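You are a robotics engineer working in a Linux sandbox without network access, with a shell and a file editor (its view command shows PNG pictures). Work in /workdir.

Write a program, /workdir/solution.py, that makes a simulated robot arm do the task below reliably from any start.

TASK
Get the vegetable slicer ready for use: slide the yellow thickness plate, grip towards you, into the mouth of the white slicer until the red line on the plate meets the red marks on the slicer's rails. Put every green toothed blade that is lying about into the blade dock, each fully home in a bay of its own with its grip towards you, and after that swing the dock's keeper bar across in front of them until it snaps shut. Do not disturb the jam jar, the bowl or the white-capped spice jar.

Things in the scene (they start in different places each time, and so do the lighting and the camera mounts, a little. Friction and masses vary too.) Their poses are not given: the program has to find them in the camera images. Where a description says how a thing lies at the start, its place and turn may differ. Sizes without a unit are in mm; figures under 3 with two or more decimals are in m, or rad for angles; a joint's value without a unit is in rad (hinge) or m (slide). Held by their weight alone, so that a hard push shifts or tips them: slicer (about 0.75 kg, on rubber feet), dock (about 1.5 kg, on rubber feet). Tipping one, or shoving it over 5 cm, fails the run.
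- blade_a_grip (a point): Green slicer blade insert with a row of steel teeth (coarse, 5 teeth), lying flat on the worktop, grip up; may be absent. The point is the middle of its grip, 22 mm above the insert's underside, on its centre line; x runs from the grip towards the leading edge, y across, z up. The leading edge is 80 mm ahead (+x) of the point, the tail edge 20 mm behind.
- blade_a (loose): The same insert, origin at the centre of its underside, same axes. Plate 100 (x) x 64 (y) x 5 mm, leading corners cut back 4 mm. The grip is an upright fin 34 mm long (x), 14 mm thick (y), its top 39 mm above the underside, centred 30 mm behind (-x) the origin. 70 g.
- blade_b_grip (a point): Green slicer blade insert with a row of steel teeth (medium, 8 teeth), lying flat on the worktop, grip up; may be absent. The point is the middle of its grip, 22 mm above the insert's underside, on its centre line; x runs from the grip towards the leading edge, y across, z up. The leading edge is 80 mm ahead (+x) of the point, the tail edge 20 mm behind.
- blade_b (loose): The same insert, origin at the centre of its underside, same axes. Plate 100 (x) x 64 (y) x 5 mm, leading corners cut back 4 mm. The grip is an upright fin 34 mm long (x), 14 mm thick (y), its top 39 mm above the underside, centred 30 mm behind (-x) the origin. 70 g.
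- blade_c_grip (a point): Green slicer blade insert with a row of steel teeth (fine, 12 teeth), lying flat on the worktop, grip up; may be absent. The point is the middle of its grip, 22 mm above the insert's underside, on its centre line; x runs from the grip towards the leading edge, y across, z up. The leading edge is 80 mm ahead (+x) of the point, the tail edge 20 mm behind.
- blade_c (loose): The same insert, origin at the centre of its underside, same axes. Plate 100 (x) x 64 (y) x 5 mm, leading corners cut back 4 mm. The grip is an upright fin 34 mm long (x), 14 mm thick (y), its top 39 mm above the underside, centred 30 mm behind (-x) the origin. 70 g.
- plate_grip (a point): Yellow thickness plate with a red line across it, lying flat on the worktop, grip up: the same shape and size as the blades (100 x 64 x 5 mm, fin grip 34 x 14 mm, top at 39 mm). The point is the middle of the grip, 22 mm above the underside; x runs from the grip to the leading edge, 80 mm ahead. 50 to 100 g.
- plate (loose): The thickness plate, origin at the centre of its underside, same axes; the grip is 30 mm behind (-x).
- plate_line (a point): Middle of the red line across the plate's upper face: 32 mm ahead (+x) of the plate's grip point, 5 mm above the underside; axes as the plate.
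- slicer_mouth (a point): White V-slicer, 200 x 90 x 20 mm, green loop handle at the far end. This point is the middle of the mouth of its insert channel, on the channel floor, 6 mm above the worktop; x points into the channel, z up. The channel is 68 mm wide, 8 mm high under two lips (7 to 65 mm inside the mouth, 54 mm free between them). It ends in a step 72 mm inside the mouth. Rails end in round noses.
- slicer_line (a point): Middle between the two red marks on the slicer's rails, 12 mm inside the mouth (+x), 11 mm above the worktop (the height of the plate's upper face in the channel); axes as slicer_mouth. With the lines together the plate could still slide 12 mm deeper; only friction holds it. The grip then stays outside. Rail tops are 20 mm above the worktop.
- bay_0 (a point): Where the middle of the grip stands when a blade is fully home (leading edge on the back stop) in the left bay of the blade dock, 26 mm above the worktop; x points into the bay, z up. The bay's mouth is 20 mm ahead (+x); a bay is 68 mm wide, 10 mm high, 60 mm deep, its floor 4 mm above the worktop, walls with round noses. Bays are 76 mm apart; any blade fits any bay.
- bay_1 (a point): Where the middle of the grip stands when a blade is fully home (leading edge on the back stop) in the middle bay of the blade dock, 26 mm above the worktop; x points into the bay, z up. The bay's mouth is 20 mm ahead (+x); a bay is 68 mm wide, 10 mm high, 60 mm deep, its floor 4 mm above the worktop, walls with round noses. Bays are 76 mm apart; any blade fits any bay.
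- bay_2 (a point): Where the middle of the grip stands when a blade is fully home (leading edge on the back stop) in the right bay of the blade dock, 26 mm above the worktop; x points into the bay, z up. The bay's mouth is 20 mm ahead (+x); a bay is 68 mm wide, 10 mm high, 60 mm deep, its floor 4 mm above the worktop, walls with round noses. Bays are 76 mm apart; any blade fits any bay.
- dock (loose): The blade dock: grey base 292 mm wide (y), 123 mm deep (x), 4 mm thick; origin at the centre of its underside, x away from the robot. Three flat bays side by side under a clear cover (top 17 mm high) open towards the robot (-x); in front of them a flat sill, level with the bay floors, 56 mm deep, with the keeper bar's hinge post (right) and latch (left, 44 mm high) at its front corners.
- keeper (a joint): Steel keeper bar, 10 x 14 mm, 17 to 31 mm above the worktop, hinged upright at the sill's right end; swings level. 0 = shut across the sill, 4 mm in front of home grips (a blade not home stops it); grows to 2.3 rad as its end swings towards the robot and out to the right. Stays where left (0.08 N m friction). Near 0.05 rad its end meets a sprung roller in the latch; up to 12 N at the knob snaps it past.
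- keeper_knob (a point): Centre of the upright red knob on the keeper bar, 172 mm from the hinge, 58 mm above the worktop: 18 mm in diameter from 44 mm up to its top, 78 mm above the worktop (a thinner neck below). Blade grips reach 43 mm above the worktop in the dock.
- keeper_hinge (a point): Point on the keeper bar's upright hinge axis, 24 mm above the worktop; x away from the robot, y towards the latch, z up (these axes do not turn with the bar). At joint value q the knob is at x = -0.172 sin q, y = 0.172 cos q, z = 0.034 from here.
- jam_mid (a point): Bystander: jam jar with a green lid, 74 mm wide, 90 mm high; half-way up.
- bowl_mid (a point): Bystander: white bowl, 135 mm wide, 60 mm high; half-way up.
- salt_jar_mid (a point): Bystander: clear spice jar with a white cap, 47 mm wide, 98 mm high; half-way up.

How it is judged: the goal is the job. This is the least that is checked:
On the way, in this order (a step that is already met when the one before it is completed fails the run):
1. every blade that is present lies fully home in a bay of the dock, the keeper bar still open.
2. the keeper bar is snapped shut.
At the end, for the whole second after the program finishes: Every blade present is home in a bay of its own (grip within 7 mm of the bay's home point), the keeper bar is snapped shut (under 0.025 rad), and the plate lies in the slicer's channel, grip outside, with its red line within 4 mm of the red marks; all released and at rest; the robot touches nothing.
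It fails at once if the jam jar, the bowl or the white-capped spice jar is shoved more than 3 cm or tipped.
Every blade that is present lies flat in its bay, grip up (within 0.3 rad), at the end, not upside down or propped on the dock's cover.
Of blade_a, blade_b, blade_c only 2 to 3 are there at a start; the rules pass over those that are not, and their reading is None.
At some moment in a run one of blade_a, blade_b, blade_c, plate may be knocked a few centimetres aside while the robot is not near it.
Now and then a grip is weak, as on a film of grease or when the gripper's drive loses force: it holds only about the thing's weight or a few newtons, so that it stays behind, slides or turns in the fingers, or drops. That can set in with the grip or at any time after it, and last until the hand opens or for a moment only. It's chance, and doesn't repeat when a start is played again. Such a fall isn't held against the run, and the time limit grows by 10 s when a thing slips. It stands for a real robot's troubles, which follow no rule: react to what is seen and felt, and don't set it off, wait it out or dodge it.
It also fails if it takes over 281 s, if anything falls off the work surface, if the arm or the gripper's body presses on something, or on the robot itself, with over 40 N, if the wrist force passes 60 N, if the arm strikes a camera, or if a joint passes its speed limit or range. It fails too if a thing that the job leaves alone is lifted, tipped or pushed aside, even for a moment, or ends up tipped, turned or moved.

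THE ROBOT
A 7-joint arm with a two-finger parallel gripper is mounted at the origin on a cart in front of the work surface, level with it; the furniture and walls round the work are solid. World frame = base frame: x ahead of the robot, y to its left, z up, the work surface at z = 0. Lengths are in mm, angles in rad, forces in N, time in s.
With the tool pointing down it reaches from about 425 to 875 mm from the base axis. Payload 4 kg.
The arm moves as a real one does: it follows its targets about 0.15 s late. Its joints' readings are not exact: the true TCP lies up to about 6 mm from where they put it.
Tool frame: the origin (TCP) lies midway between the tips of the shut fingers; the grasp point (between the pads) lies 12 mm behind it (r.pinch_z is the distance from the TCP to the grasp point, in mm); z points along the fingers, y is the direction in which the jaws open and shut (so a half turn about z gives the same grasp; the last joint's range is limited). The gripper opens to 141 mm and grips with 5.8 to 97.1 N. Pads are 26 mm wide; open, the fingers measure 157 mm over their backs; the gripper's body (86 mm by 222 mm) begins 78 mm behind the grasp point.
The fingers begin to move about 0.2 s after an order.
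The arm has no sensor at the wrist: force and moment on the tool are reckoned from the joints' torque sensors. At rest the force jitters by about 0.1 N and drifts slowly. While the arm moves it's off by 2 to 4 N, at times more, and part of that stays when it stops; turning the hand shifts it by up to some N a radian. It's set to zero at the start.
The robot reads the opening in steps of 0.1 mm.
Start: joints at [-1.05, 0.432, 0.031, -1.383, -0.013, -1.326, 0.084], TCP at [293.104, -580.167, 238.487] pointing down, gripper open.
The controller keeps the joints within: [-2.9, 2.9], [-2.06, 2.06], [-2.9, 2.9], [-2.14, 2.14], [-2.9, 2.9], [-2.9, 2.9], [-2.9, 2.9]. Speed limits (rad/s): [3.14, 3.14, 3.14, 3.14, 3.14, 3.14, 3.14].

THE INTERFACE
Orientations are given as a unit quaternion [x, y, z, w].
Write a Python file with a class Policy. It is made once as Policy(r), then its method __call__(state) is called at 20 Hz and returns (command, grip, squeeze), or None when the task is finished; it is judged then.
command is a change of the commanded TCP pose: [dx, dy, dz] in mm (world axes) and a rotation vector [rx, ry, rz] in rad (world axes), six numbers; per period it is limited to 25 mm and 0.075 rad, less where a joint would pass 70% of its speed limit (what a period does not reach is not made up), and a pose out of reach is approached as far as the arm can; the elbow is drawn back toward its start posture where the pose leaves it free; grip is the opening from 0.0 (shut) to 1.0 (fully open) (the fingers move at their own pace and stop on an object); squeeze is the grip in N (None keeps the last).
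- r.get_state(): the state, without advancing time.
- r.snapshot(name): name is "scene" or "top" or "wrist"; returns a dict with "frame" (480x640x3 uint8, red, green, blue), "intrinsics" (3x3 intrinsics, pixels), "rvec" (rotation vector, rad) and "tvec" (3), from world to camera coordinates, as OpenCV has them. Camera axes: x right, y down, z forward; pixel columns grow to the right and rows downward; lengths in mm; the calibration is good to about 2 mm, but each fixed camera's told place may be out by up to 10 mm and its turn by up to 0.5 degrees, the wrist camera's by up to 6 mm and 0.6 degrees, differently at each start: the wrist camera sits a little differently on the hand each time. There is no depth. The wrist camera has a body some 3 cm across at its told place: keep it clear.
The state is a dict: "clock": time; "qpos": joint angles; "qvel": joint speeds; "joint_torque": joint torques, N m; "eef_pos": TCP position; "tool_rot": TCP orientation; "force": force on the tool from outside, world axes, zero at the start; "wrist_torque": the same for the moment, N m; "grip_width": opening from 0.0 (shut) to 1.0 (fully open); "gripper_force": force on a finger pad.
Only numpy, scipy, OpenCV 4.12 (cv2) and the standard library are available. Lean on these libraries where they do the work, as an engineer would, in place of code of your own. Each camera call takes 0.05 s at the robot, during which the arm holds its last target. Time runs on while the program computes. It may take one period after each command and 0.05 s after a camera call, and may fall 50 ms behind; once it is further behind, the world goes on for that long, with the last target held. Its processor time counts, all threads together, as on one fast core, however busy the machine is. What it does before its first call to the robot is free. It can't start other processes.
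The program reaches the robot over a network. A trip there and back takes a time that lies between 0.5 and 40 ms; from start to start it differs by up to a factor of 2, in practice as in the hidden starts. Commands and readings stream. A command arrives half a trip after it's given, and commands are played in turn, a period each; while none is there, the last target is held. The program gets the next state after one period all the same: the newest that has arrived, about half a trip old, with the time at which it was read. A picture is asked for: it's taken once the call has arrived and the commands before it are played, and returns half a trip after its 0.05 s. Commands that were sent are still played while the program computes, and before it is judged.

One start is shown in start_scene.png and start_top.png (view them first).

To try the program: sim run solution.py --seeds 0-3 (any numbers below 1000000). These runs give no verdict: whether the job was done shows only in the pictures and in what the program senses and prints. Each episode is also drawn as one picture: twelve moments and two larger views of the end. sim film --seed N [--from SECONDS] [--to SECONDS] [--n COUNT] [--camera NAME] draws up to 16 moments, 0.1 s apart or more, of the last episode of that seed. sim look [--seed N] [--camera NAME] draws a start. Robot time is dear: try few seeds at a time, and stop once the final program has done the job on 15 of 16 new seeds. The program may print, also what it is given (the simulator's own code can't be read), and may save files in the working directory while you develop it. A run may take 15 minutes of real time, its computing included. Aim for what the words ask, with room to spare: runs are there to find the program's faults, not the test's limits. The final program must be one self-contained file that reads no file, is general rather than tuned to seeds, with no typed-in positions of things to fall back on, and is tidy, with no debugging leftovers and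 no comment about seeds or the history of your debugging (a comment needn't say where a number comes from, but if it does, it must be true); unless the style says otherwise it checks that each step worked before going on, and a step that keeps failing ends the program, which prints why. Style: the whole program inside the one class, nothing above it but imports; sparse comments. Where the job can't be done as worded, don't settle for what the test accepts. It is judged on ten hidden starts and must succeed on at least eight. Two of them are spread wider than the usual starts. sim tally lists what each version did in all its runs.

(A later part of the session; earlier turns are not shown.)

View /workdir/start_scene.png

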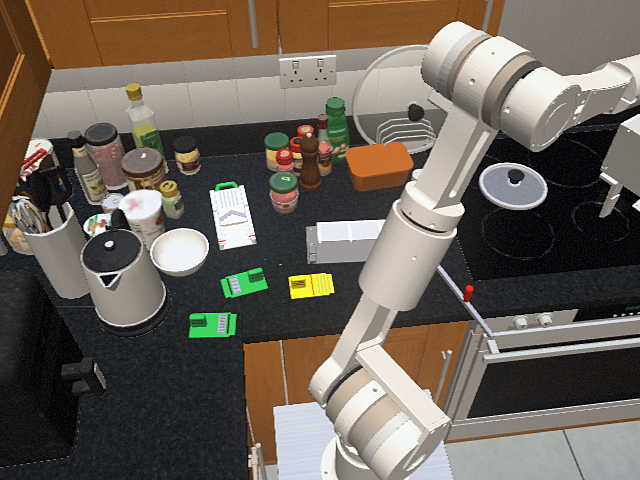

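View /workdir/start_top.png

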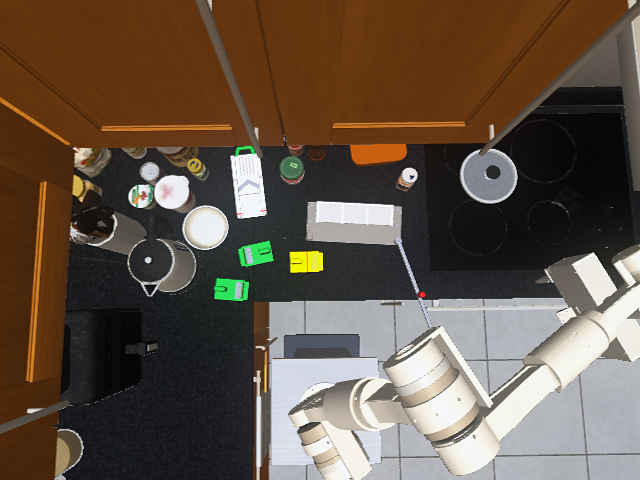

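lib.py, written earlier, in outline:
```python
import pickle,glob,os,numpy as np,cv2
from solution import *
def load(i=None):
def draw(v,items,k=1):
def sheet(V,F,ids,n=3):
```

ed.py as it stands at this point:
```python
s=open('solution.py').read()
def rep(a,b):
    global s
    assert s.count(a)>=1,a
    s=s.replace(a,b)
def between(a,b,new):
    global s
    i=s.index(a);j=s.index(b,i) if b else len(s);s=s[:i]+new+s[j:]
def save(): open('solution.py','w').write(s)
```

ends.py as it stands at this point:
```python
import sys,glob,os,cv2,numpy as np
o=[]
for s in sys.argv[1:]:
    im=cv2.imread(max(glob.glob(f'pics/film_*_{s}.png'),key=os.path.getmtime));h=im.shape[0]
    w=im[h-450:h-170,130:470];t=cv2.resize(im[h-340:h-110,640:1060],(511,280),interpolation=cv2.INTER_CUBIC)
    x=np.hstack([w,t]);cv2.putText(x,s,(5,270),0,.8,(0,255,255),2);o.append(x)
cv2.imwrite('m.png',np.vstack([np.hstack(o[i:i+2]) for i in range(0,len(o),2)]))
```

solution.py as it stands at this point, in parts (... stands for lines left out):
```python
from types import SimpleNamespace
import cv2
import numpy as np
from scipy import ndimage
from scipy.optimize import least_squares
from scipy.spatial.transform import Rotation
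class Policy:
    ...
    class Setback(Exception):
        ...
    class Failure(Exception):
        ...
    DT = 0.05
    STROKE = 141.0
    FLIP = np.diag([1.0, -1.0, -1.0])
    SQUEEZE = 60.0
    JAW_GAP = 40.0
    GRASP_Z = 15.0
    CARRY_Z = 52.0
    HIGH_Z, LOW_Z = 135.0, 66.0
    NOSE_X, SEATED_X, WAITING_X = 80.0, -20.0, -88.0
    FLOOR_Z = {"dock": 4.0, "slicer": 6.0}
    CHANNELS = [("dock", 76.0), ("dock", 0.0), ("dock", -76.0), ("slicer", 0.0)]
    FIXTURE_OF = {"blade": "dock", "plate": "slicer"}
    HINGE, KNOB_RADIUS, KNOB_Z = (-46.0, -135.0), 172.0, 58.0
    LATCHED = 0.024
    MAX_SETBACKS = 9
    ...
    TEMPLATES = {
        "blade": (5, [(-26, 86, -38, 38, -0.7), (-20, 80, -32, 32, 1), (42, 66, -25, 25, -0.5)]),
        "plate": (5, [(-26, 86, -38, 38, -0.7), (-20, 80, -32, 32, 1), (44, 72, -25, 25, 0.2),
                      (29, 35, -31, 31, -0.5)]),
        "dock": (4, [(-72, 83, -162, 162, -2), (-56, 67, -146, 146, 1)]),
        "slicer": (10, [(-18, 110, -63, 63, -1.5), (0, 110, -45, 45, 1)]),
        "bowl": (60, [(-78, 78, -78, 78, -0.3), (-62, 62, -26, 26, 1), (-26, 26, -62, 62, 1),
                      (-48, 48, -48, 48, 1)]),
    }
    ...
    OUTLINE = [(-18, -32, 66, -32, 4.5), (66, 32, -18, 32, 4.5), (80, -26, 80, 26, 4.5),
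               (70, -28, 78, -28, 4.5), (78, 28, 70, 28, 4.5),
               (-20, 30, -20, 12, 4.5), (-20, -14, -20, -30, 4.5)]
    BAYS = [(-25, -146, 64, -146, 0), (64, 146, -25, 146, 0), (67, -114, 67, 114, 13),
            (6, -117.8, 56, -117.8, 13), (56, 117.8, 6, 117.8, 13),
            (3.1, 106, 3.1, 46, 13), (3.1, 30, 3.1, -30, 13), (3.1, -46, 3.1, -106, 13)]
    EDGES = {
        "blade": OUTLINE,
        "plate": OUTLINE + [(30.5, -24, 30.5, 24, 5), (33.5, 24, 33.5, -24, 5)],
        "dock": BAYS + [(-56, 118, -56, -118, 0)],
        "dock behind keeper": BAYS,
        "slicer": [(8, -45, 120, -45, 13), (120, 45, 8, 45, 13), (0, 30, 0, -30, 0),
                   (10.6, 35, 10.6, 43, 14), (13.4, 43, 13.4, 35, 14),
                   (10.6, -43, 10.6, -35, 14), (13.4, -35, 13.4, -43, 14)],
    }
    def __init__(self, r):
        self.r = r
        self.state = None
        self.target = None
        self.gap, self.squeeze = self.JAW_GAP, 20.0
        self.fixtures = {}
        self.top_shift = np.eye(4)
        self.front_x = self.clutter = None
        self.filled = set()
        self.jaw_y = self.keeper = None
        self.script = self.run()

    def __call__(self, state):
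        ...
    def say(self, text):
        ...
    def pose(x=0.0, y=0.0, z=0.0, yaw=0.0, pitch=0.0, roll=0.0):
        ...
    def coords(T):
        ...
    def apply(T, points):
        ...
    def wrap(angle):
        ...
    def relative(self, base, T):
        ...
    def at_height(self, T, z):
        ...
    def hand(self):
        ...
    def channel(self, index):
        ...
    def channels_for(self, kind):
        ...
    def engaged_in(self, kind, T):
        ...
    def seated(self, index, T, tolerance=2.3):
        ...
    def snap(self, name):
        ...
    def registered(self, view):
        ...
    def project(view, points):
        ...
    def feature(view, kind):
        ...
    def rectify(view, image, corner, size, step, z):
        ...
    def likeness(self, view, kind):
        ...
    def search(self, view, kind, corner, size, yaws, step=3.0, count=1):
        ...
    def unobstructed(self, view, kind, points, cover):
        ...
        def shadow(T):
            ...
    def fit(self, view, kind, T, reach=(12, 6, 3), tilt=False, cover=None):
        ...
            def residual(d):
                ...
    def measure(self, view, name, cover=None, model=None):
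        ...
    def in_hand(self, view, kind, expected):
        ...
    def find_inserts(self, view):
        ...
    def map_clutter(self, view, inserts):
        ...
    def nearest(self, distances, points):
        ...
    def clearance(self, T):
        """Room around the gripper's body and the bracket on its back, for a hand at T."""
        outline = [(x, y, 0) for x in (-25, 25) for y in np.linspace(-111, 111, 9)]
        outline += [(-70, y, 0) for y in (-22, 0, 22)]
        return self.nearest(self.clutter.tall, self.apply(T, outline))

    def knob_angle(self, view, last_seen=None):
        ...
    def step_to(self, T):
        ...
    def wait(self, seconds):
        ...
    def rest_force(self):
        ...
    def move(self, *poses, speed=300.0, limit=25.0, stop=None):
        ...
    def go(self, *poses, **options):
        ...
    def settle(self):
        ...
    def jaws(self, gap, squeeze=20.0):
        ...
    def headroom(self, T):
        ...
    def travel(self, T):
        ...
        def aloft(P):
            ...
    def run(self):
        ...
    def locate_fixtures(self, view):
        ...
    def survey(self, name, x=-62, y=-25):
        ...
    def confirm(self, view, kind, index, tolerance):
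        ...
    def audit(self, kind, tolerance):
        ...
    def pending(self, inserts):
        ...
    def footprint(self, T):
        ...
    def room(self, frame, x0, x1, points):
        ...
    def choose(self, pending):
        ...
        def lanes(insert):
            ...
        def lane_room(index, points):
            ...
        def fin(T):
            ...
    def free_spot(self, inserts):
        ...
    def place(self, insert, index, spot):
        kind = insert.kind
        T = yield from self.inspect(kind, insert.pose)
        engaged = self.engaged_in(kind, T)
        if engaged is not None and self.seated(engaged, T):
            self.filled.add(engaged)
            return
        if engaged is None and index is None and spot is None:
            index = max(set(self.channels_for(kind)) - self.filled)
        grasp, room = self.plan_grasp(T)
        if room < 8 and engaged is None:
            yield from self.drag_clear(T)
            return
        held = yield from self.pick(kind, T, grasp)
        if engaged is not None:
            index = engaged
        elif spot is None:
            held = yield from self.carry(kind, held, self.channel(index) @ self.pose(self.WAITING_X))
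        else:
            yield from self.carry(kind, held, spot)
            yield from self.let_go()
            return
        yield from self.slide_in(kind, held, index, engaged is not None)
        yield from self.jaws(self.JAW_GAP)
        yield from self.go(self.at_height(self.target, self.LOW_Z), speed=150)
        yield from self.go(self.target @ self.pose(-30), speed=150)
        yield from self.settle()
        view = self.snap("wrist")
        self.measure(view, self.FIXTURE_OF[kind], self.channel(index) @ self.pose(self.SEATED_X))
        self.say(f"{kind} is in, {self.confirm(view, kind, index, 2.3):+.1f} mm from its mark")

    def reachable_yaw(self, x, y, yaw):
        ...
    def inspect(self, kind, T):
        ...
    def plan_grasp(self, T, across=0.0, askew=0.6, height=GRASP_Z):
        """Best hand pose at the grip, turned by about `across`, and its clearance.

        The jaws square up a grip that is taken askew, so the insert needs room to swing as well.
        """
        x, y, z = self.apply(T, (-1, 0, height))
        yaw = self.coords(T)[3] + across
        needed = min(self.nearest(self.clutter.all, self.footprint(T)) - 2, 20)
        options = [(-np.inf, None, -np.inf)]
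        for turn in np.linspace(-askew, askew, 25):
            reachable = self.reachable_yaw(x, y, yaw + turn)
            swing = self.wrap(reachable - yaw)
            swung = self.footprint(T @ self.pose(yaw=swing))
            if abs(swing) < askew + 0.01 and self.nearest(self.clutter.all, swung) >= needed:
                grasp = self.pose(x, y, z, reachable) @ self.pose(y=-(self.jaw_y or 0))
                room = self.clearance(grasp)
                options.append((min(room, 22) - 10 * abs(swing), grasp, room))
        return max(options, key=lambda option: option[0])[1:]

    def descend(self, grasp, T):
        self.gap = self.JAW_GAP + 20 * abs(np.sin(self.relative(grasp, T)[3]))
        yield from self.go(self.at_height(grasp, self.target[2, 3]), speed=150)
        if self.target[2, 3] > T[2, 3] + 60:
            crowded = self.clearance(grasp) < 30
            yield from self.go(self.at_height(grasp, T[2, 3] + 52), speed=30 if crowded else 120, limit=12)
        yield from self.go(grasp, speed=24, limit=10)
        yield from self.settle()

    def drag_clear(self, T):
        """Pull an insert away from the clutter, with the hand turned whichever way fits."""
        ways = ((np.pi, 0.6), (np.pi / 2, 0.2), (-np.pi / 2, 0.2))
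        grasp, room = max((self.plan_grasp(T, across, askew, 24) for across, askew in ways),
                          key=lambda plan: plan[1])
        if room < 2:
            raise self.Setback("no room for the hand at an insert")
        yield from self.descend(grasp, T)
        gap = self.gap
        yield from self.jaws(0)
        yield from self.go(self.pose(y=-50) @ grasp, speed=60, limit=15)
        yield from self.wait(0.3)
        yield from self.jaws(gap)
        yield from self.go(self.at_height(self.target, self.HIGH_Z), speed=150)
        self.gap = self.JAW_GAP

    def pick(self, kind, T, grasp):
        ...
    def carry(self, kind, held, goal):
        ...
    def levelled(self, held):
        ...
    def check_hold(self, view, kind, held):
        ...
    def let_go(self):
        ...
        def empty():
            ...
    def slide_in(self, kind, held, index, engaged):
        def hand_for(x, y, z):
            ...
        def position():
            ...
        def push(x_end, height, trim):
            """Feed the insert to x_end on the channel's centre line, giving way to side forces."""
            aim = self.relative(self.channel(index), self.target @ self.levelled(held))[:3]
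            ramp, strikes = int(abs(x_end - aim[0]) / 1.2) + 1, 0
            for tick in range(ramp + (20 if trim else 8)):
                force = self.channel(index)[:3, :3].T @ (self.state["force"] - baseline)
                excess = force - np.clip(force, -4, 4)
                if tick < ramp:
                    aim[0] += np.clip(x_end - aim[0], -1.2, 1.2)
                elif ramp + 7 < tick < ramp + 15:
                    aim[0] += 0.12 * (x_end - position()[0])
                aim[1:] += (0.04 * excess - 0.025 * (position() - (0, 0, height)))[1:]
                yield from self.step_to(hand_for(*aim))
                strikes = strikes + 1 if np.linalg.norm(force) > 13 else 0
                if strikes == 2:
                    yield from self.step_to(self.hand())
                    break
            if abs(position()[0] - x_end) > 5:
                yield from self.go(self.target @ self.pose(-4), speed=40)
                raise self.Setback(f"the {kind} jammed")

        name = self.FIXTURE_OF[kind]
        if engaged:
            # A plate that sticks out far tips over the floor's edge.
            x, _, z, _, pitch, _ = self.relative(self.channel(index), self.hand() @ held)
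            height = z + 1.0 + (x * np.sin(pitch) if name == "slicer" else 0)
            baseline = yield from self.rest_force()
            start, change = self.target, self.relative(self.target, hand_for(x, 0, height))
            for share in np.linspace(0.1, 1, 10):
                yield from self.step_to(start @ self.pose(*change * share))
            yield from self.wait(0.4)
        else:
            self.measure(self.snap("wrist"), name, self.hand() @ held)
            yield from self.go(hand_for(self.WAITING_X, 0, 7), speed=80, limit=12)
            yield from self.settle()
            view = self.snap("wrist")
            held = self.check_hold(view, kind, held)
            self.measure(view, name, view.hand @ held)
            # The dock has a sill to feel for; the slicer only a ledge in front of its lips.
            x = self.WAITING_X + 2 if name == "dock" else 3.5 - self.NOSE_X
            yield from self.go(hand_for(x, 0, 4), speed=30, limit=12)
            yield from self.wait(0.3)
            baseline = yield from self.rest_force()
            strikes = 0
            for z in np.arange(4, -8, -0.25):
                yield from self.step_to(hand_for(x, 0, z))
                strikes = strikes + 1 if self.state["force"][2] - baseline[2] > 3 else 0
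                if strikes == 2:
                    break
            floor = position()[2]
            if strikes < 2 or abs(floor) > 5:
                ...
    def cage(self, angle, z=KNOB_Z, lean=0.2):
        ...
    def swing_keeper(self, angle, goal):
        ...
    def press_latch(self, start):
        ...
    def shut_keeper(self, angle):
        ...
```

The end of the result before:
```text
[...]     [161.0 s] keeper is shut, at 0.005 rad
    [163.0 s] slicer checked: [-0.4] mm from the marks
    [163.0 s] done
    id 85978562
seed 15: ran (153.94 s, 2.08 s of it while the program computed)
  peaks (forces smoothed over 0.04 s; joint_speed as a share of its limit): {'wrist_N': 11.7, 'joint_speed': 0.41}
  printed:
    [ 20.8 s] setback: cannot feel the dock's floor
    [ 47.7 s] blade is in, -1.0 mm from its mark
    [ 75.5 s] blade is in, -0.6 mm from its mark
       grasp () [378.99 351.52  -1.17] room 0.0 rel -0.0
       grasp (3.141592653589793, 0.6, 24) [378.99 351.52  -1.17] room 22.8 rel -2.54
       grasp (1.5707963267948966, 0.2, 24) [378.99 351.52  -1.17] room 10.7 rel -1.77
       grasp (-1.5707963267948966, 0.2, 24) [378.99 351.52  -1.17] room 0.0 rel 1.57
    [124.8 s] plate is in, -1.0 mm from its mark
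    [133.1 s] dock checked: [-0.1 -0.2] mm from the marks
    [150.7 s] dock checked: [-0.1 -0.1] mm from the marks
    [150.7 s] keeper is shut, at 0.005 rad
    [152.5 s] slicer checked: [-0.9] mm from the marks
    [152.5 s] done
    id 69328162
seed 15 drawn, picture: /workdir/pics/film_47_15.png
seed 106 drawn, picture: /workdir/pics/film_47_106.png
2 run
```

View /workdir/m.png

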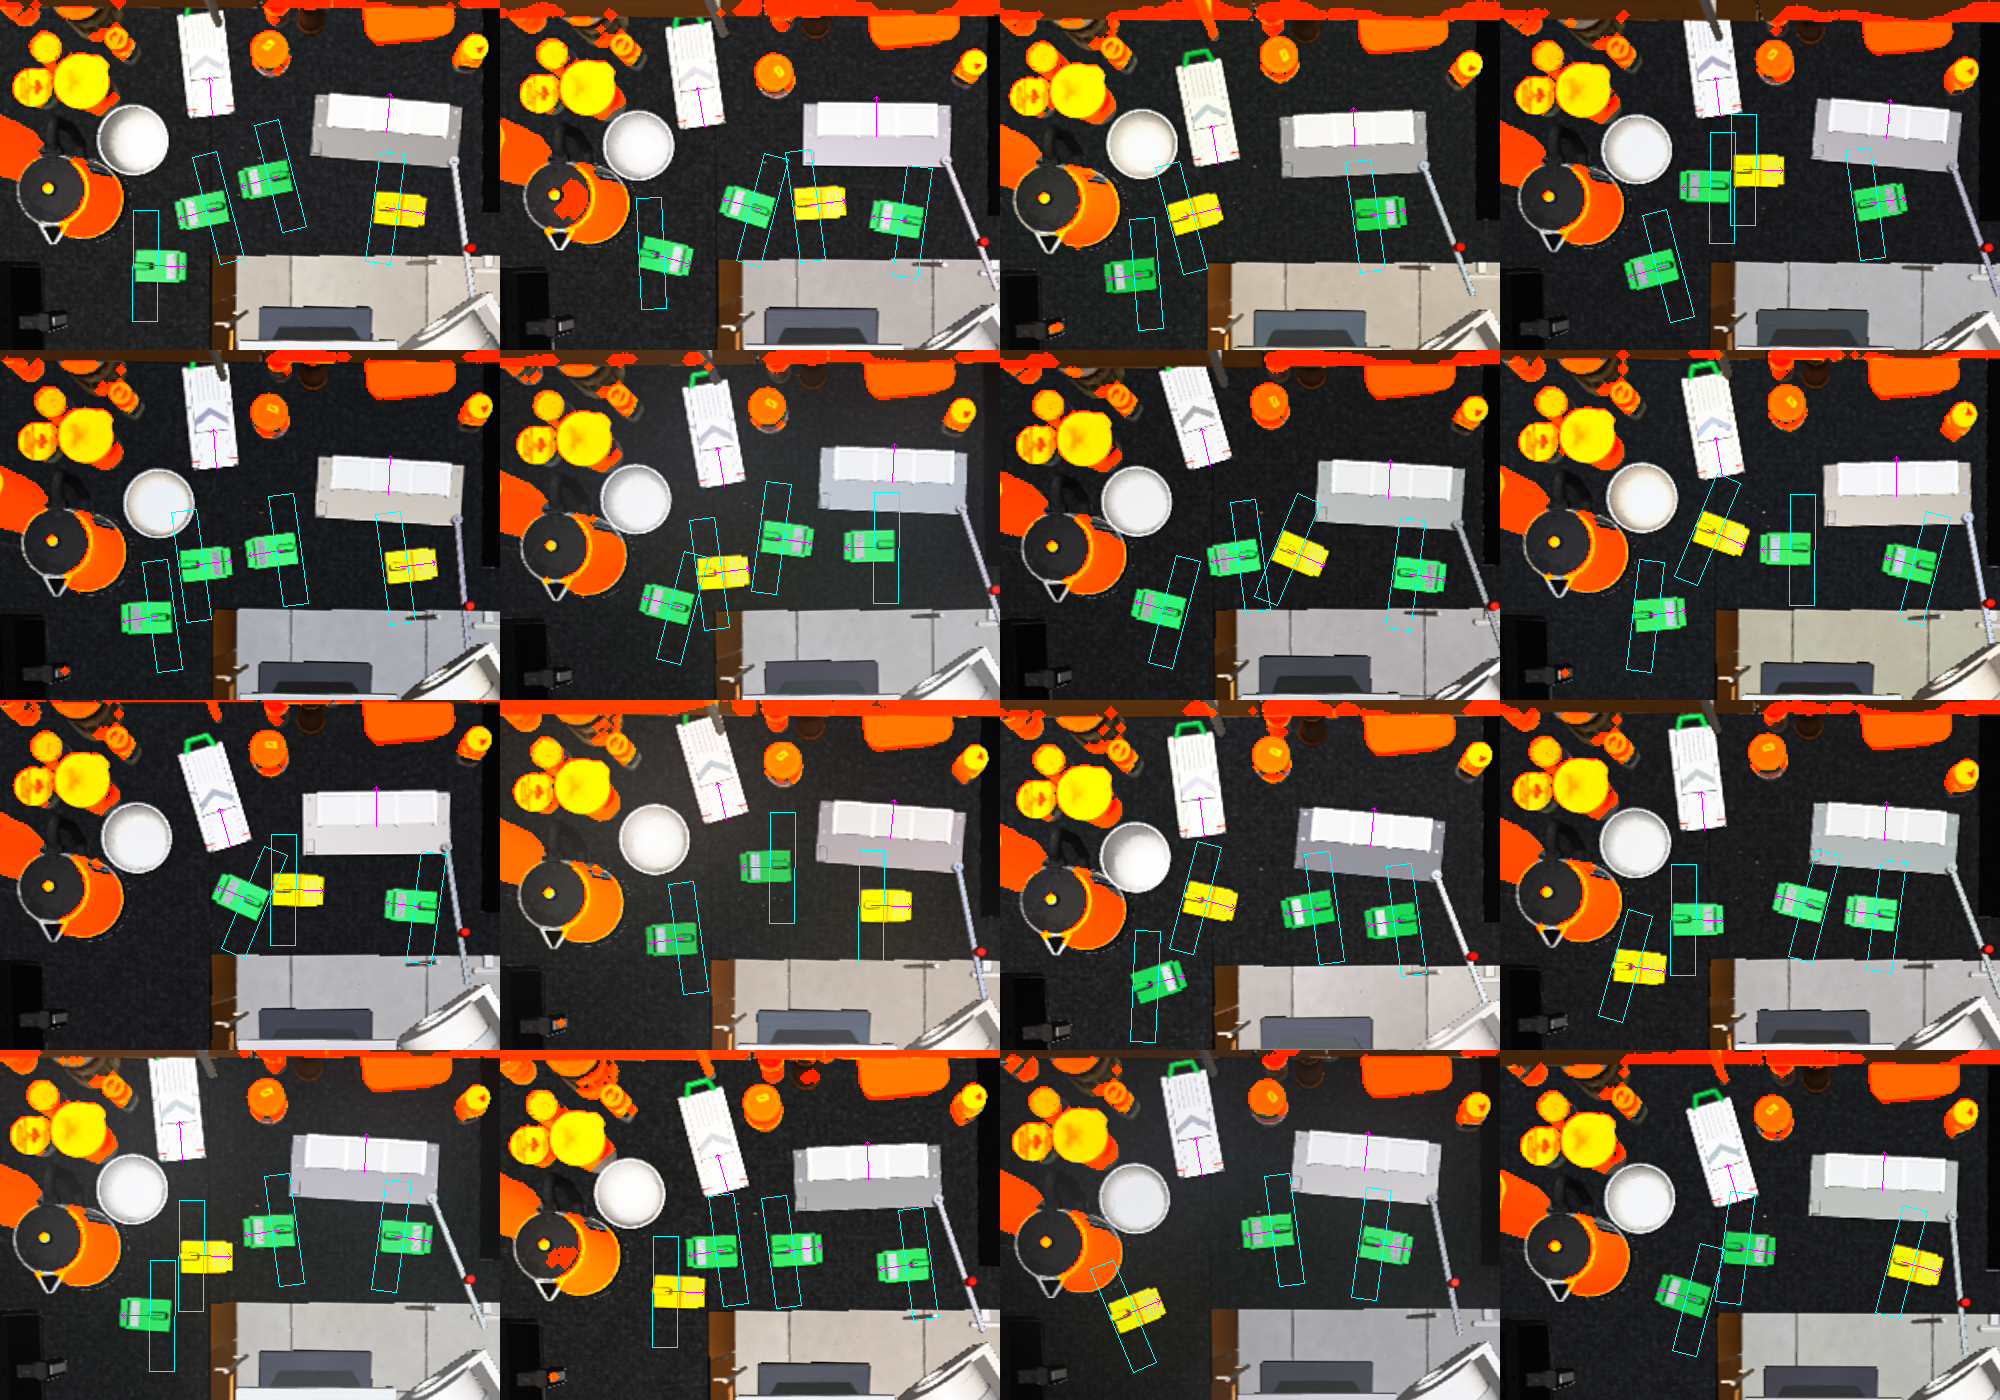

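```bash
cd /workdir; python3 -c "
from lib import *
V,L,F=load(69328162)
print([(round(st['clock'],1),round(st['eef_pos'][2],1),round(st['force'][2],1),round(st['gripper_force'])) for st,T,g in L[::3] if 18<st['clock']<21.2])
" | sed 's/np.float64//g'
python3 - <<'E'
from ed import *
rep("outline += [(-70, y, 0) for y in (-22, 0, 22)]","outline += [(-78, y, 0) for y in (-30, 0, 30)]")
rep("        self.filled = set()\n        self.jaw_y","        self.min_room = 8.0\n        self.filled = set()\n        self.jaw_y")
rep("if room < 8 and engaged is None","if room < self.min_room and engaged is None")
rep("min(room, 22) - 10","min(room, self.min_room + 14) - 10")
between("        if self.target[2, 3] > T[2, 3] + 60:","    def drag_clear",'''        crowded = self.clearance(grasp) < 30
        try:
            if self.target[2, 3] > T[2, 3] + 60:
                yield from self.go(self.at_height(grasp, T[2, 3] + 52), speed=30 if crowded else 120,
                                   limit=12)
            yield from self.go(grasp, speed=24, limit=10)
        except self.Setback:
            self.min_room += 15 * crowded
            raise
        yield from self.settle()

''')
rep("np.arange(4, -8, -0.25)","np.arange(4, -9, -0.25)")
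rep("if strikes < 2 or abs(floor) > 5:","if strikes < 2 or floor > 4.5:")
save()
E
sim run solution.py --seeds 200-207 | grep -v "drawn\|printed\|dock checked"; python3 ends.py 200 201 202 203 204 205 206 207
```

View /workdir/m.png

```text
[(18.1, (26.7), (2.3), 24), (18.3, (26.8), (2.5), 24), (18.4, (26.9), (2.2), 24), (18.6, (26.7), (2.5), 24), (18.7, (26.1), (1.8), 24), (18.9, (25.4), (2.2), 24), (19.0, (24.6), (2.0), 24), (19.2, (23.9), (1.6), 24), (19.3, (23.2), (1.7), 24), (19.5, (22.5), (2.0), 24), (19.6, (21.7), (1.9), 24), (19.8, (21.0), (2.1), 24), (19.9, (20.3), (1.3), 24), (20.1, (19.6), (1.6), 24), (20.2, (19.0), (2.4), 24), (20.4, (18.3), (2.2), 24), (20.5, (17.6), (2.9), 24), (20.7, (16.7), (2.7), 24), (20.8, (15.9), (5.4), 20), (21.0, (15.8), (8.2), 20), (21.1, (15.0), (1.1), 0)]
seed 200: ran (134.47 s, 1.44 s of it while the program computed)
  peaks (forces smoothed over 0.04 s; joint_speed as a share of its limit): {'wrist_N': 14.8, 'joint_speed': 0.36}
    [ 27.9 s] blade is in, -0.7 mm from its mark
    [ 55.5 s] blade is in, -0.9 mm from its mark
    [106.4 s] plate is in, -0.9 mm from its mark
    [131.4 s] keeper is shut, at 0.004 rad
    [133.2 s] slicer checked: [-0.9] mm from the marks
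    [133.2 s] done
seed 201: ran (128.14 s, 2.3 s of it while the program computed)
  peaks (forces smoothed over 0.04 s; joint_speed as a share of its limit): {'wrist_N': 15.58, 'joint_speed': 0.46}
    [ 17.4 s] setback: the blade slipped
    [ 44.2 s] blade is in, -0.6 mm from its mark
    [ 71.0 s] plate is in, -0.9 mm from its mark
    [100.8 s] blade is in, -0.5 mm from its mark
    [124.9 s] keeper is shut, at 0.004 rad
    [126.8 s] slicer checked: [-0.8] mm from the marks
    [126.8 s] done
seed 202: ran (137.9 s, 1.83 s of it while the program computed)
  peaks (forces smoothed over 0.04 s; joint_speed as a share of its limit): {'wrist_N': 11.89, 'joint_speed': 0.69}
    [ 28.7 s] blade is in, -0.7 mm from its mark
    [ 56.1 s] plate is in, -0.6 mm from its mark
    [ 88.2 s] blade is in, -0.5 mm from its mark
    [ 94.6 s] setback: a blade is not fully in
    [110.2 s] blade is in, -0.5 mm from its mark
    [134.7 s] keeper is shut, at 0.003 rad
    [136.6 s] slicer checked: [-0.6] mm from the marks
    [136.6 s] done
seed 203: ran (148.55 s, 2.07 s of it while the program computed)
  peaks (forces smoothed over 0.04 s; joint_speed as a share of its limit): {'wrist_N': 15.98, 'joint_speed': 0.57}
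    [ 27.3 s] blade is in, -0.7 mm from its mark
    [ 41.0 s] setback: the blade slipped
    [ 60.7 s] setback: the blade slipped
    [ 91.8 s] blade is in, -0.5 mm from its mark
    [120.0 s] plate is in, -1.0 mm from its mark
    [145.4 s] keeper is shut, at 0.005 rad
    [147.2 s] slicer checked: [-0.8] mm from the marks
    [147.2 s] done
seed 204: ran (140.71 s, 1.51 s of it while the program computed)
  peaks (forces smoothed over 0.04 s; joint_speed as a share of its limit): {'wrist_N': 15.85, 'joint_speed': 0.47}
    [ 28.1 s] blade is in, -1.0 mm from its mark
    [ 55.1 s] blade is in, -0.8 mm from its mark
    [ 82.0 s] plate is in, -0.8 mm from its mark
    [112.8 s] blade is in, -0.9 mm from its mark
    [137.6 s] keeper is shut, at 0.002 rad
    [139.4 s] slicer checked: [-0.8] mm from the marks
    [139.4 s] done
seed 205: ran (111.36 s, 1.2 s of it while the program computed)
  peaks (forces smoothed over 0.04 s; joint_speed as a share of its limit): {'wrist_N': 14.81, 'joint_speed': 0.43}
    [ 28.0 s] blade is in, -0.5 mm from its mark
    [ 55.1 s] blade is in, -0.3 mm from its mark
    [ 84.0 s] plate is in, -1.0 mm from its mark
    [108.1 s] keeper is shut, at 0.002 rad
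    [110.1 s] slicer checked: [-1.] mm from the marks
    [110.1 s] done
seed 206: ran (137.53 s, 1.65 s of it while the program computed)
  peaks (forces smoothed over 0.04 s; joint_speed as a share of its limit): {'wrist_N': 17.06, 'joint_speed': 0.59}
    [ 28.0 s] blade is in, -0.5 mm from its mark
    [ 54.9 s] plate is in, -0.1 mm from its mark
    [ 83.1 s] blade is in, -0.5 mm from its mark
    [111.1 s] blade is in, -0.5 mm from its mark
    [134.4 s] keeper is shut, at 0.003 rad
    [136.2 s] slicer checked: [0.1] mm from the marks
    [136.2 s] done
seed 207: ran (112.92 s, 1.38 s of it while the program computed)
  peaks (forces smoothed over 0.04 s; joint_speed as a share of its limit): {'wrist_N': 11.73, 'joint_speed': 0.7}
    [ 28.3 s] blade is in, -0.6 mm from its mark
    [ 55.7 s] plate is in, -0.7 mm from its mark
    [ 86.5 s] blade is in, -0.5 mm from its mark
    [109.8 s] keeper is shut, at 0.005 rad
    [111.6 s] slicer checked: [-0.4] mm from the marks
    [111.6 s] done
8 run
```

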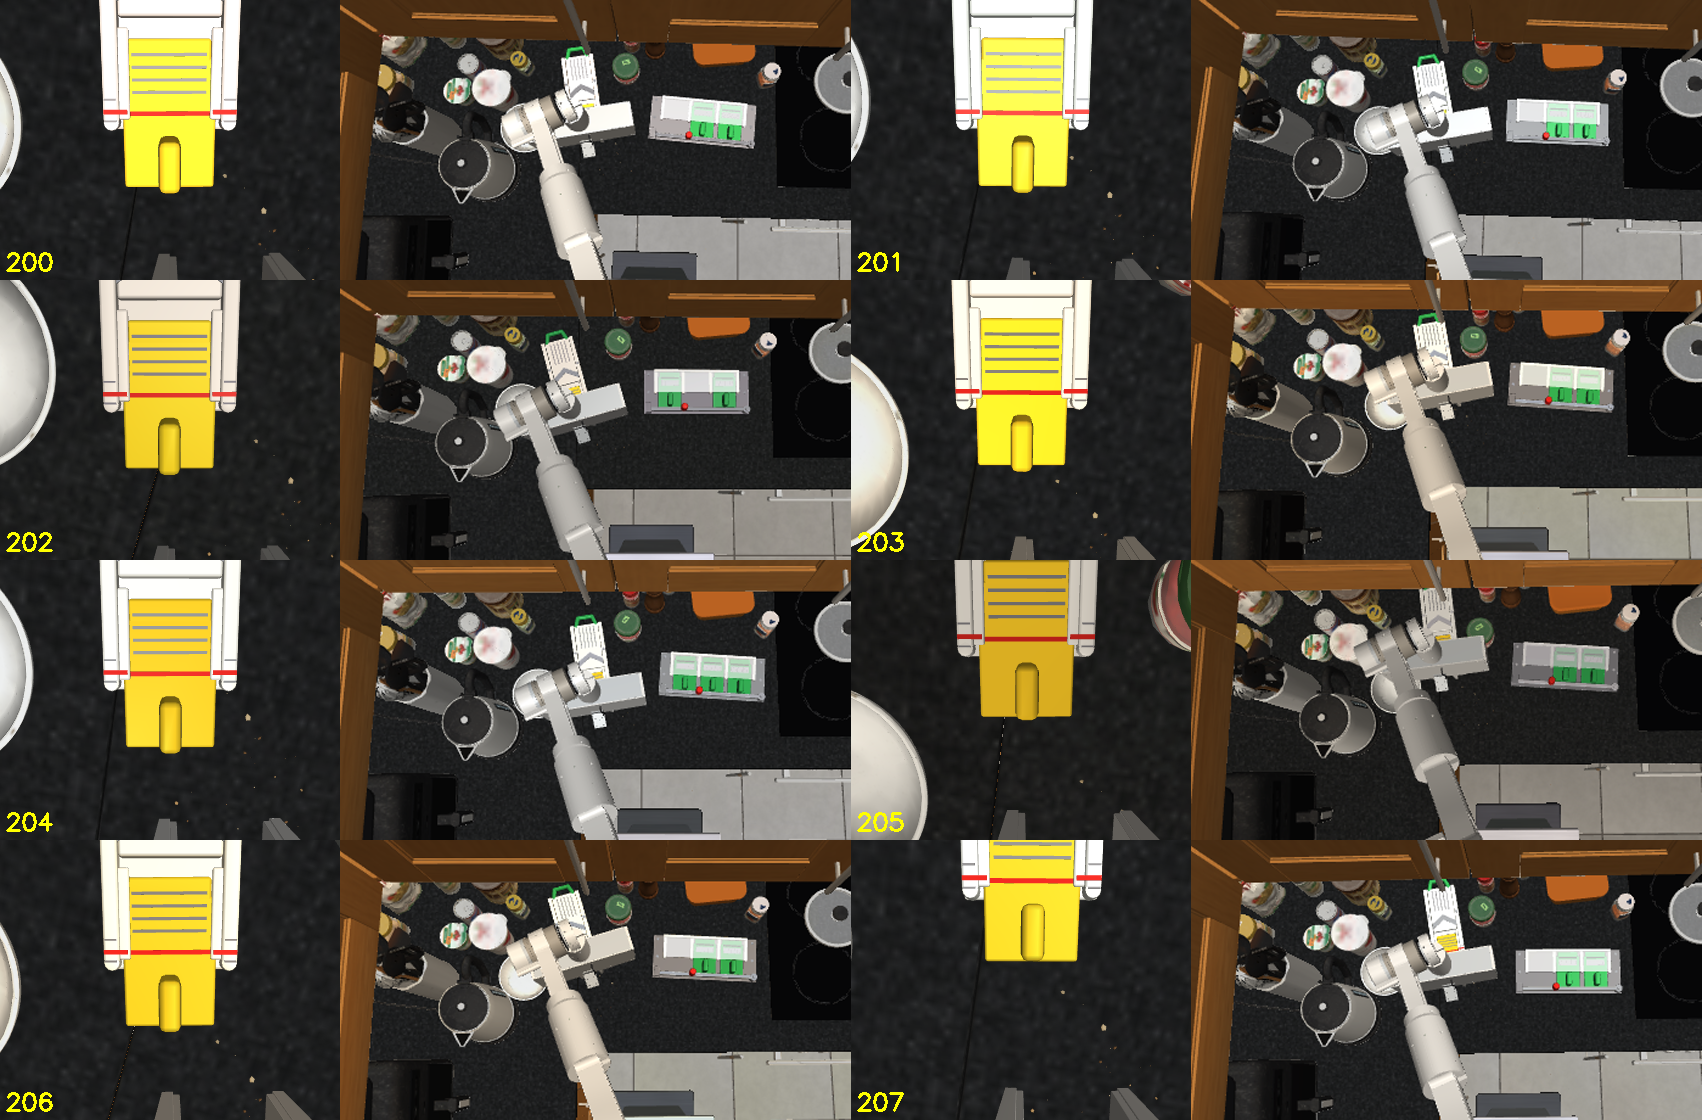

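```bash
cd /workdir; sim run solution.py --seeds 208-215 | grep -v "drawn\|printed\|dock checked"; python3 ends.py 208 209 210 211 212 213 214 215; python3 - <<'E'
import cv2,glob,os,numpy as np
o=[]
for s in range(200,216):
    x=cv2.imread(max(glob.glob(f'pics/film_*_{s}.png'),key=os.path.getmtime))[70:190,40:260];x=cv2.resize(x,None,fx=2,fy=2,interpolation=cv2.INTER_CUBIC);cv2.putText(x,str(s),(5,230),0,.7,(0,255,255),2);o.append(x)
cv2.imwrite('m2.png',np.vstack([np.hstack(o[i:i+4]) for i in range(0,16,4)]))
E
sim look --seed 206 --camera top
```

View /workdir/m.png

View /workdir/m2.png

```text
seed 208: ran (162.04 s, 2.27 s of it while the program computed)
  peaks (forces smoothed over 0.04 s; joint_speed as a share of its limit): {'wrist_N': 15.32, 'joint_speed': 0.38}
    [ 28.7 s] blade is in, -0.6 mm from its mark
    [ 54.5 s] blade is in, -0.6 mm from its mark
    [ 84.1 s] blade is in, -0.8 mm from its mark
    [134.9 s] plate is in, -0.8 mm from its mark
    [158.8 s] keeper is shut, at 0.004 rad
    [160.7 s] slicer checked: [-0.6] mm from the marks
    [160.7 s] done
seed 209: ran (143.92 s, 2.18 s of it while the program computed)
  peaks (forces smoothed over 0.04 s; joint_speed as a share of its limit): {'wrist_N': 16.26, 'joint_speed': 0.58}
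    [ 28.2 s] blade is in, -0.4 mm from its mark
    [ 56.1 s] blade is in, -0.3 mm from its mark
    [ 84.0 s] blade is in, -0.7 mm from its mark
    [115.6 s] plate is in, -0.6 mm from its mark
    [140.8 s] keeper is shut, at 0.004 rad
    [142.6 s] slicer checked: [-0.4] mm from the marks
    [142.6 s] done
seed 210: ran (160.77 s, 2.33 s of it while the program computed)
  peaks (forces smoothed over 0.04 s; joint_speed as a share of its limit): {'wrist_N': 16.95, 'joint_speed': 0.48}
    [ 28.0 s] blade is in, -0.7 mm from its mark
    [ 55.5 s] blade is in, -0.4 mm from its mark
    [ 82.4 s] plate is in, -0.1 mm from its mark
    [133.2 s] blade is in, -0.7 mm from its mark
    [157.6 s] keeper is shut, at 0.005 rad
    [159.5 s] slicer checked: [0.1] mm from the marks
    [159.5 s] done
seed 211: ran (146.42 s, 2.08 s of it while the program computed)
  peaks (forces smoothed over 0.04 s; joint_speed as a share of its limit): {'wrist_N': 17.47, 'joint_speed': 0.61}
    [ 28.6 s] blade is in, -0.4 mm from its mark
    [ 56.0 s] blade is in, -0.4 mm from its mark
    [ 86.9 s] blade is in, -0.4 mm from its mark
    [118.3 s] plate is in, -0.6 mm from its mark
    [143.2 s] keeper is shut, at 0.002 rad
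    [145.1 s] slicer checked: [-0.5] mm from the marks
    [145.1 s] done
seed 212: ran (116.57 s, 1.17 s of it while the program computed)
  peaks (forces smoothed over 0.04 s; joint_speed as a share of its limit): {'wrist_N': 14.77, 'joint_speed': 0.56}
    [ 27.9 s] blade is in, -0.7 mm from its mark
    [ 55.0 s] plate is in, -0.4 mm from its mark
    [ 88.0 s] blade is in, -0.5 mm from its mark
    [113.5 s] keeper is shut, at 0.002 rad
    [115.3 s] slicer checked: [-0.5] mm from the marks
    [115.3 s] done
seed 213: ran (142.72 s, 2.17 s of it while the program computed)
  peaks (forces smoothed over 0.04 s; joint_speed as a share of its limit): {'wrist_N': 16.29, 'joint_speed': 0.68}
    [ 27.1 s] blade is in, -0.6 mm from its mark
    [ 55.6 s] blade is in, -0.7 mm from its mark
    [ 84.0 s] plate is in, -1.0 mm from its mark
    [116.0 s] blade is in, -0.6 mm from its mark
    [139.7 s] keeper is shut, at 0.004 rad
    [141.4 s] slicer checked: [-0.6] mm from the marks
    [141.4 s] done
seed 214: ran (163.22 s, 2.13 s of it while the program computed)
  peaks (forces smoothed over 0.04 s; joint_speed as a share of its limit): {'wrist_N': 16.02, 'joint_speed': 0.45}
    [ 27.3 s] plate is in, -0.9 mm from its mark
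    [ 47.3 s] plate is in, -0.7 mm from its mark
    [ 76.7 s] blade is in, -0.6 mm from its mark
    [104.8 s] blade is in, -0.5 mm from its mark
    [136.2 s] blade is in, -0.7 mm from its mark
    [159.9 s] keeper is shut, at 0.001 rad
    [161.9 s] slicer checked: [-0.6] mm from the marks
    [161.9 s] done
seed 215: ran (112.3 s, 1.45 s of it while the program computed)
  peaks (forces smoothed over 0.04 s; joint_speed as a share of its limit): {'wrist_N': 17.37, 'joint_speed': 0.49}
    [ 28.1 s] blade is in, -0.6 mm from its mark
    [ 56.4 s] blade is in, -0.6 mm from its mark
    [ 83.2 s] plate is in, -0.2 mm from its mark
    [109.0 s] keeper is shut, at 0.003 rad
    [111.0 s] slicer checked: [-0.3] mm from the marks
    [111.0 s] done
8 run
picture: /workdir/pics/look_15.png
```

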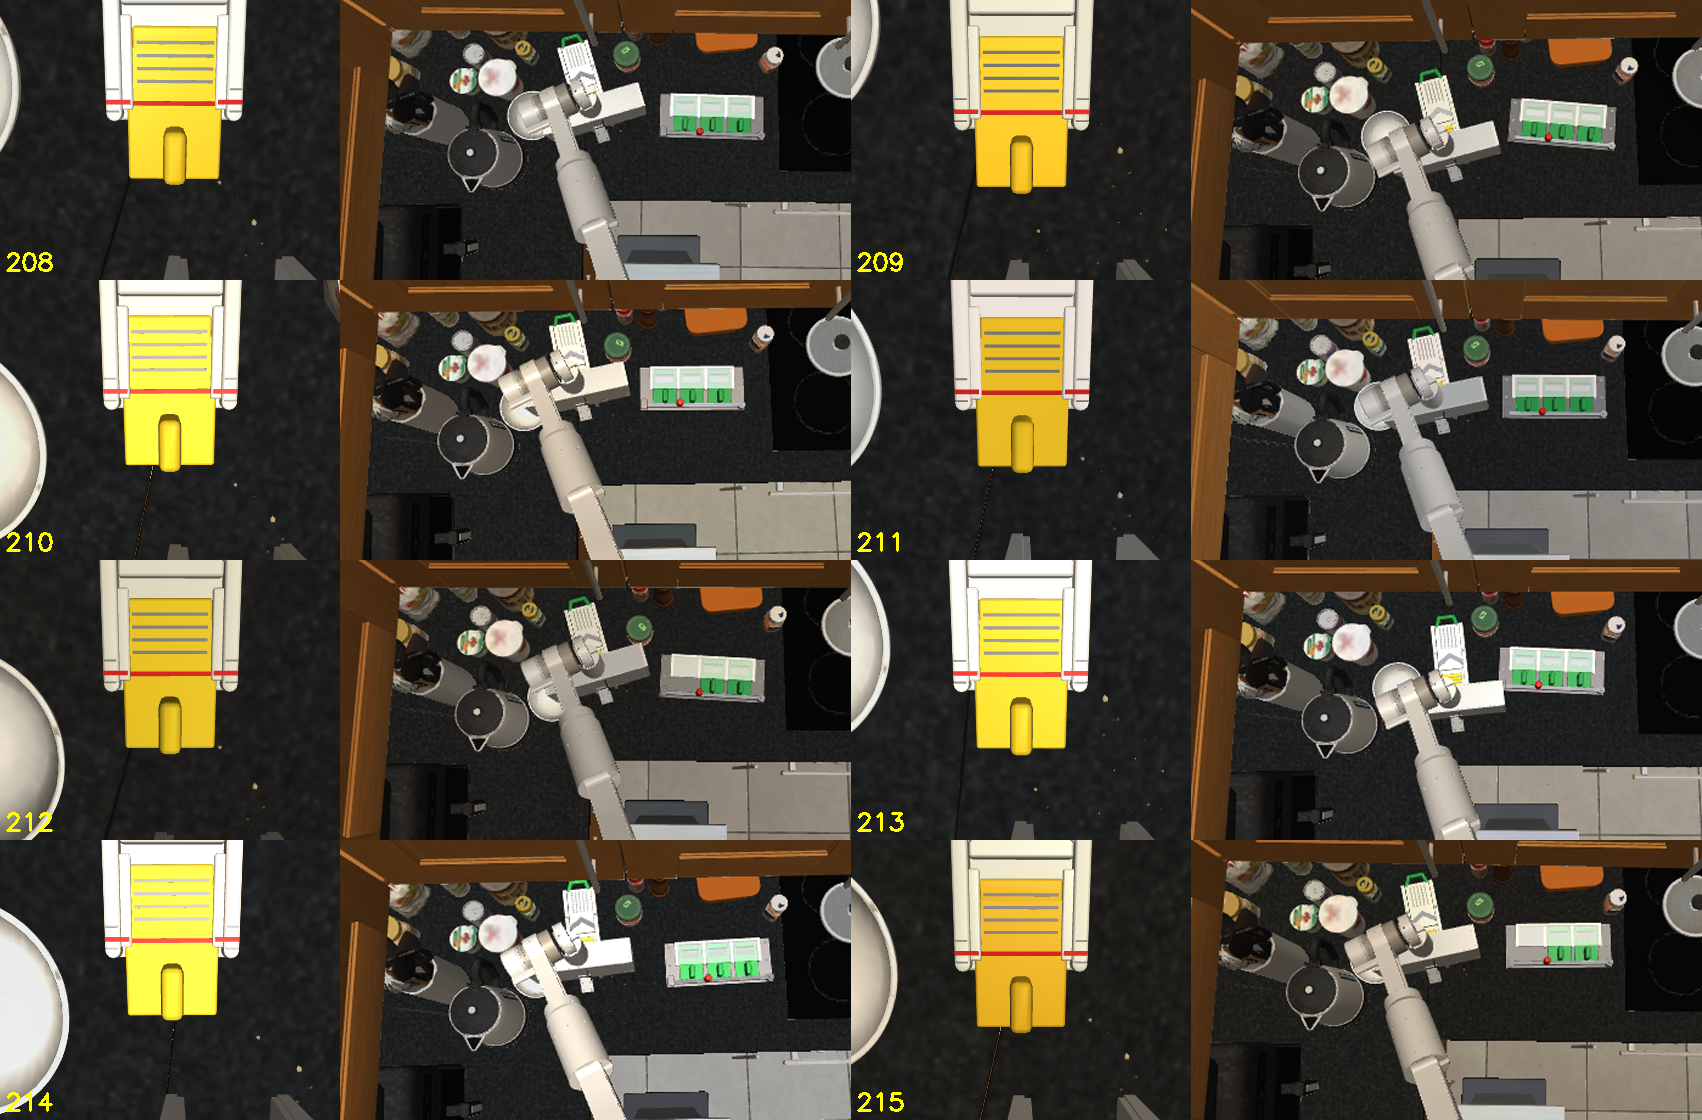

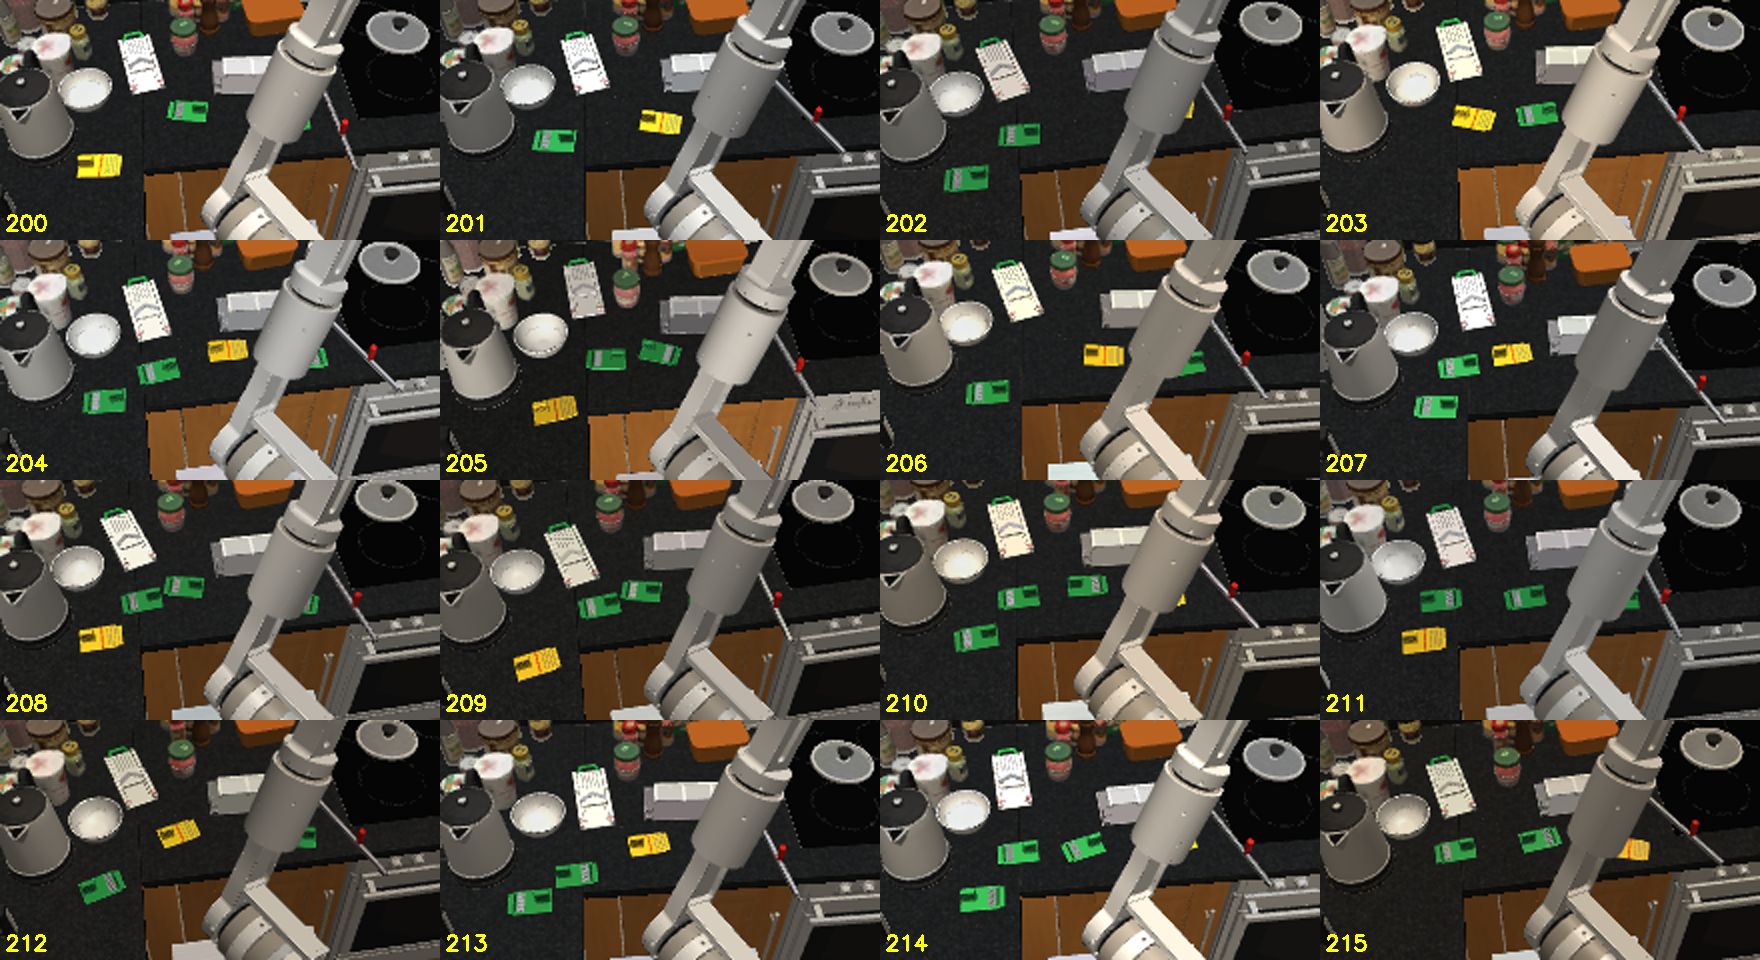

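```bash
cd /workdir; grep -n -i "seed\|debug\|TEST\|open(\|pickle" solution.py; grep -n "^[^ ]" solution.py; grep -n "#" solution.py; python3 - <<'E'
import re;s=open('solution.py').read()
print([n for n in re.findall(r'def (\w+)',s)+re.findall(r'^    ([A-Z_]+)\b',s,re.M) if len(re.findall(r'\b'+n+r'\b',s))<2])
E
sim tally solution.py | tail -12
```

```text
1:from types import SimpleNamespace
3:import cv2
4:import numpy as np
5:from scipy import ndimage
6:from scipy.optimize import least_squares
7:from scipy.spatial.transform import Rotation
10:class Policy:
39:    # Height of the plane, then weighted rectangles (x0, x1, y0, y1, weight) painted in turn.
49:    # Edges (x0, y0, x1, y1, z), each with its bright side on the left.
92:    # Geometry
148:    # Vision
191:            # The dock's cover washes out what is under it, so it counts neither for nor against.
219:        # An insert that lies along a channel is partly hidden, so it is given a head start.
350:        # The floor and the robot itself form the bright patch round the base.
393:    # Motion
489:    # The job
502:            # The elbow hides the knob: look down on the open end of its arc instead.
530:            # Give the elbow time to swing back out of the overhead camera's view.
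750:                # Too little shows of a blade in a bay, but there it cannot have moved much.
833:            # A plate that sticks out far tips over the floor's edge.
848:            # The dock has a sill to feel for; the slicer only a ledge in front of its lips.
['__init__', '__call__']
version 4, dev.py: 1 runs, on seeds 0; peak wrist force 34 N, highest fall 33 mm, largest shift of a thing to be left alone 0 mm
version 5, dev.py: 1 runs, on seeds 0; peak wrist force 14 N, highest fall 1 mm, largest shift of a thing to be left alone 0 mm
version 6, dev.py: 1 runs, on seeds 0; peak wrist force 55 N, highest fall 0 mm, largest shift of a thing to be left alone 0 mm
version 7, dev.py: 1 runs, on seeds 0; peak wrist force 11 N, highest fall 0 mm, largest shift of a thing to be left alone 0 mm
version 8, dev.py: 3 runs, on seeds 1,13,15; peak wrist force 23 N, highest fall 0 mm, largest shift of a thing to be left alone 6 mm
version 9, dev.py: 3 runs, on seeds 1-2,15; peak wrist force 15 N, highest fall 0 mm, largest shift of a thing to be left alone 0 mm
version 10, dev.py: 4 runs, on seeds 1-4; peak wrist force 15 N, highest fall 0 mm, largest shift of a thing to be left alone 0 mm
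version 11, dev.py: 2 runs, on seeds 5,9; peak wrist force 17 N, highest fall 44 mm, largest shift of a thing to be left alone 0 mm
version 12, dev.py: 1 runs, on seeds 9; peak wrist force 17 N, highest fall 0 mm, largest shift of a thing to be left alone 0 mm
version 13, solution.py: 10 runs, on seeds 100-109; peak wrist force 49 N, highest fall 8 mm, largest shift of a thing to be left alone 0 mm
version 14, dev.py: 2 runs, on seeds 15,106; peak wrist force 15 N, highest fall 0 mm, largest shift of a thing to be left alone 0 mm
version 15, solution.py as it stands: 16 runs, on seeds 200-215; peak wrist force 18 N, highest fall 2 mm, largest shift of a thing to be left alone 0 mm
```

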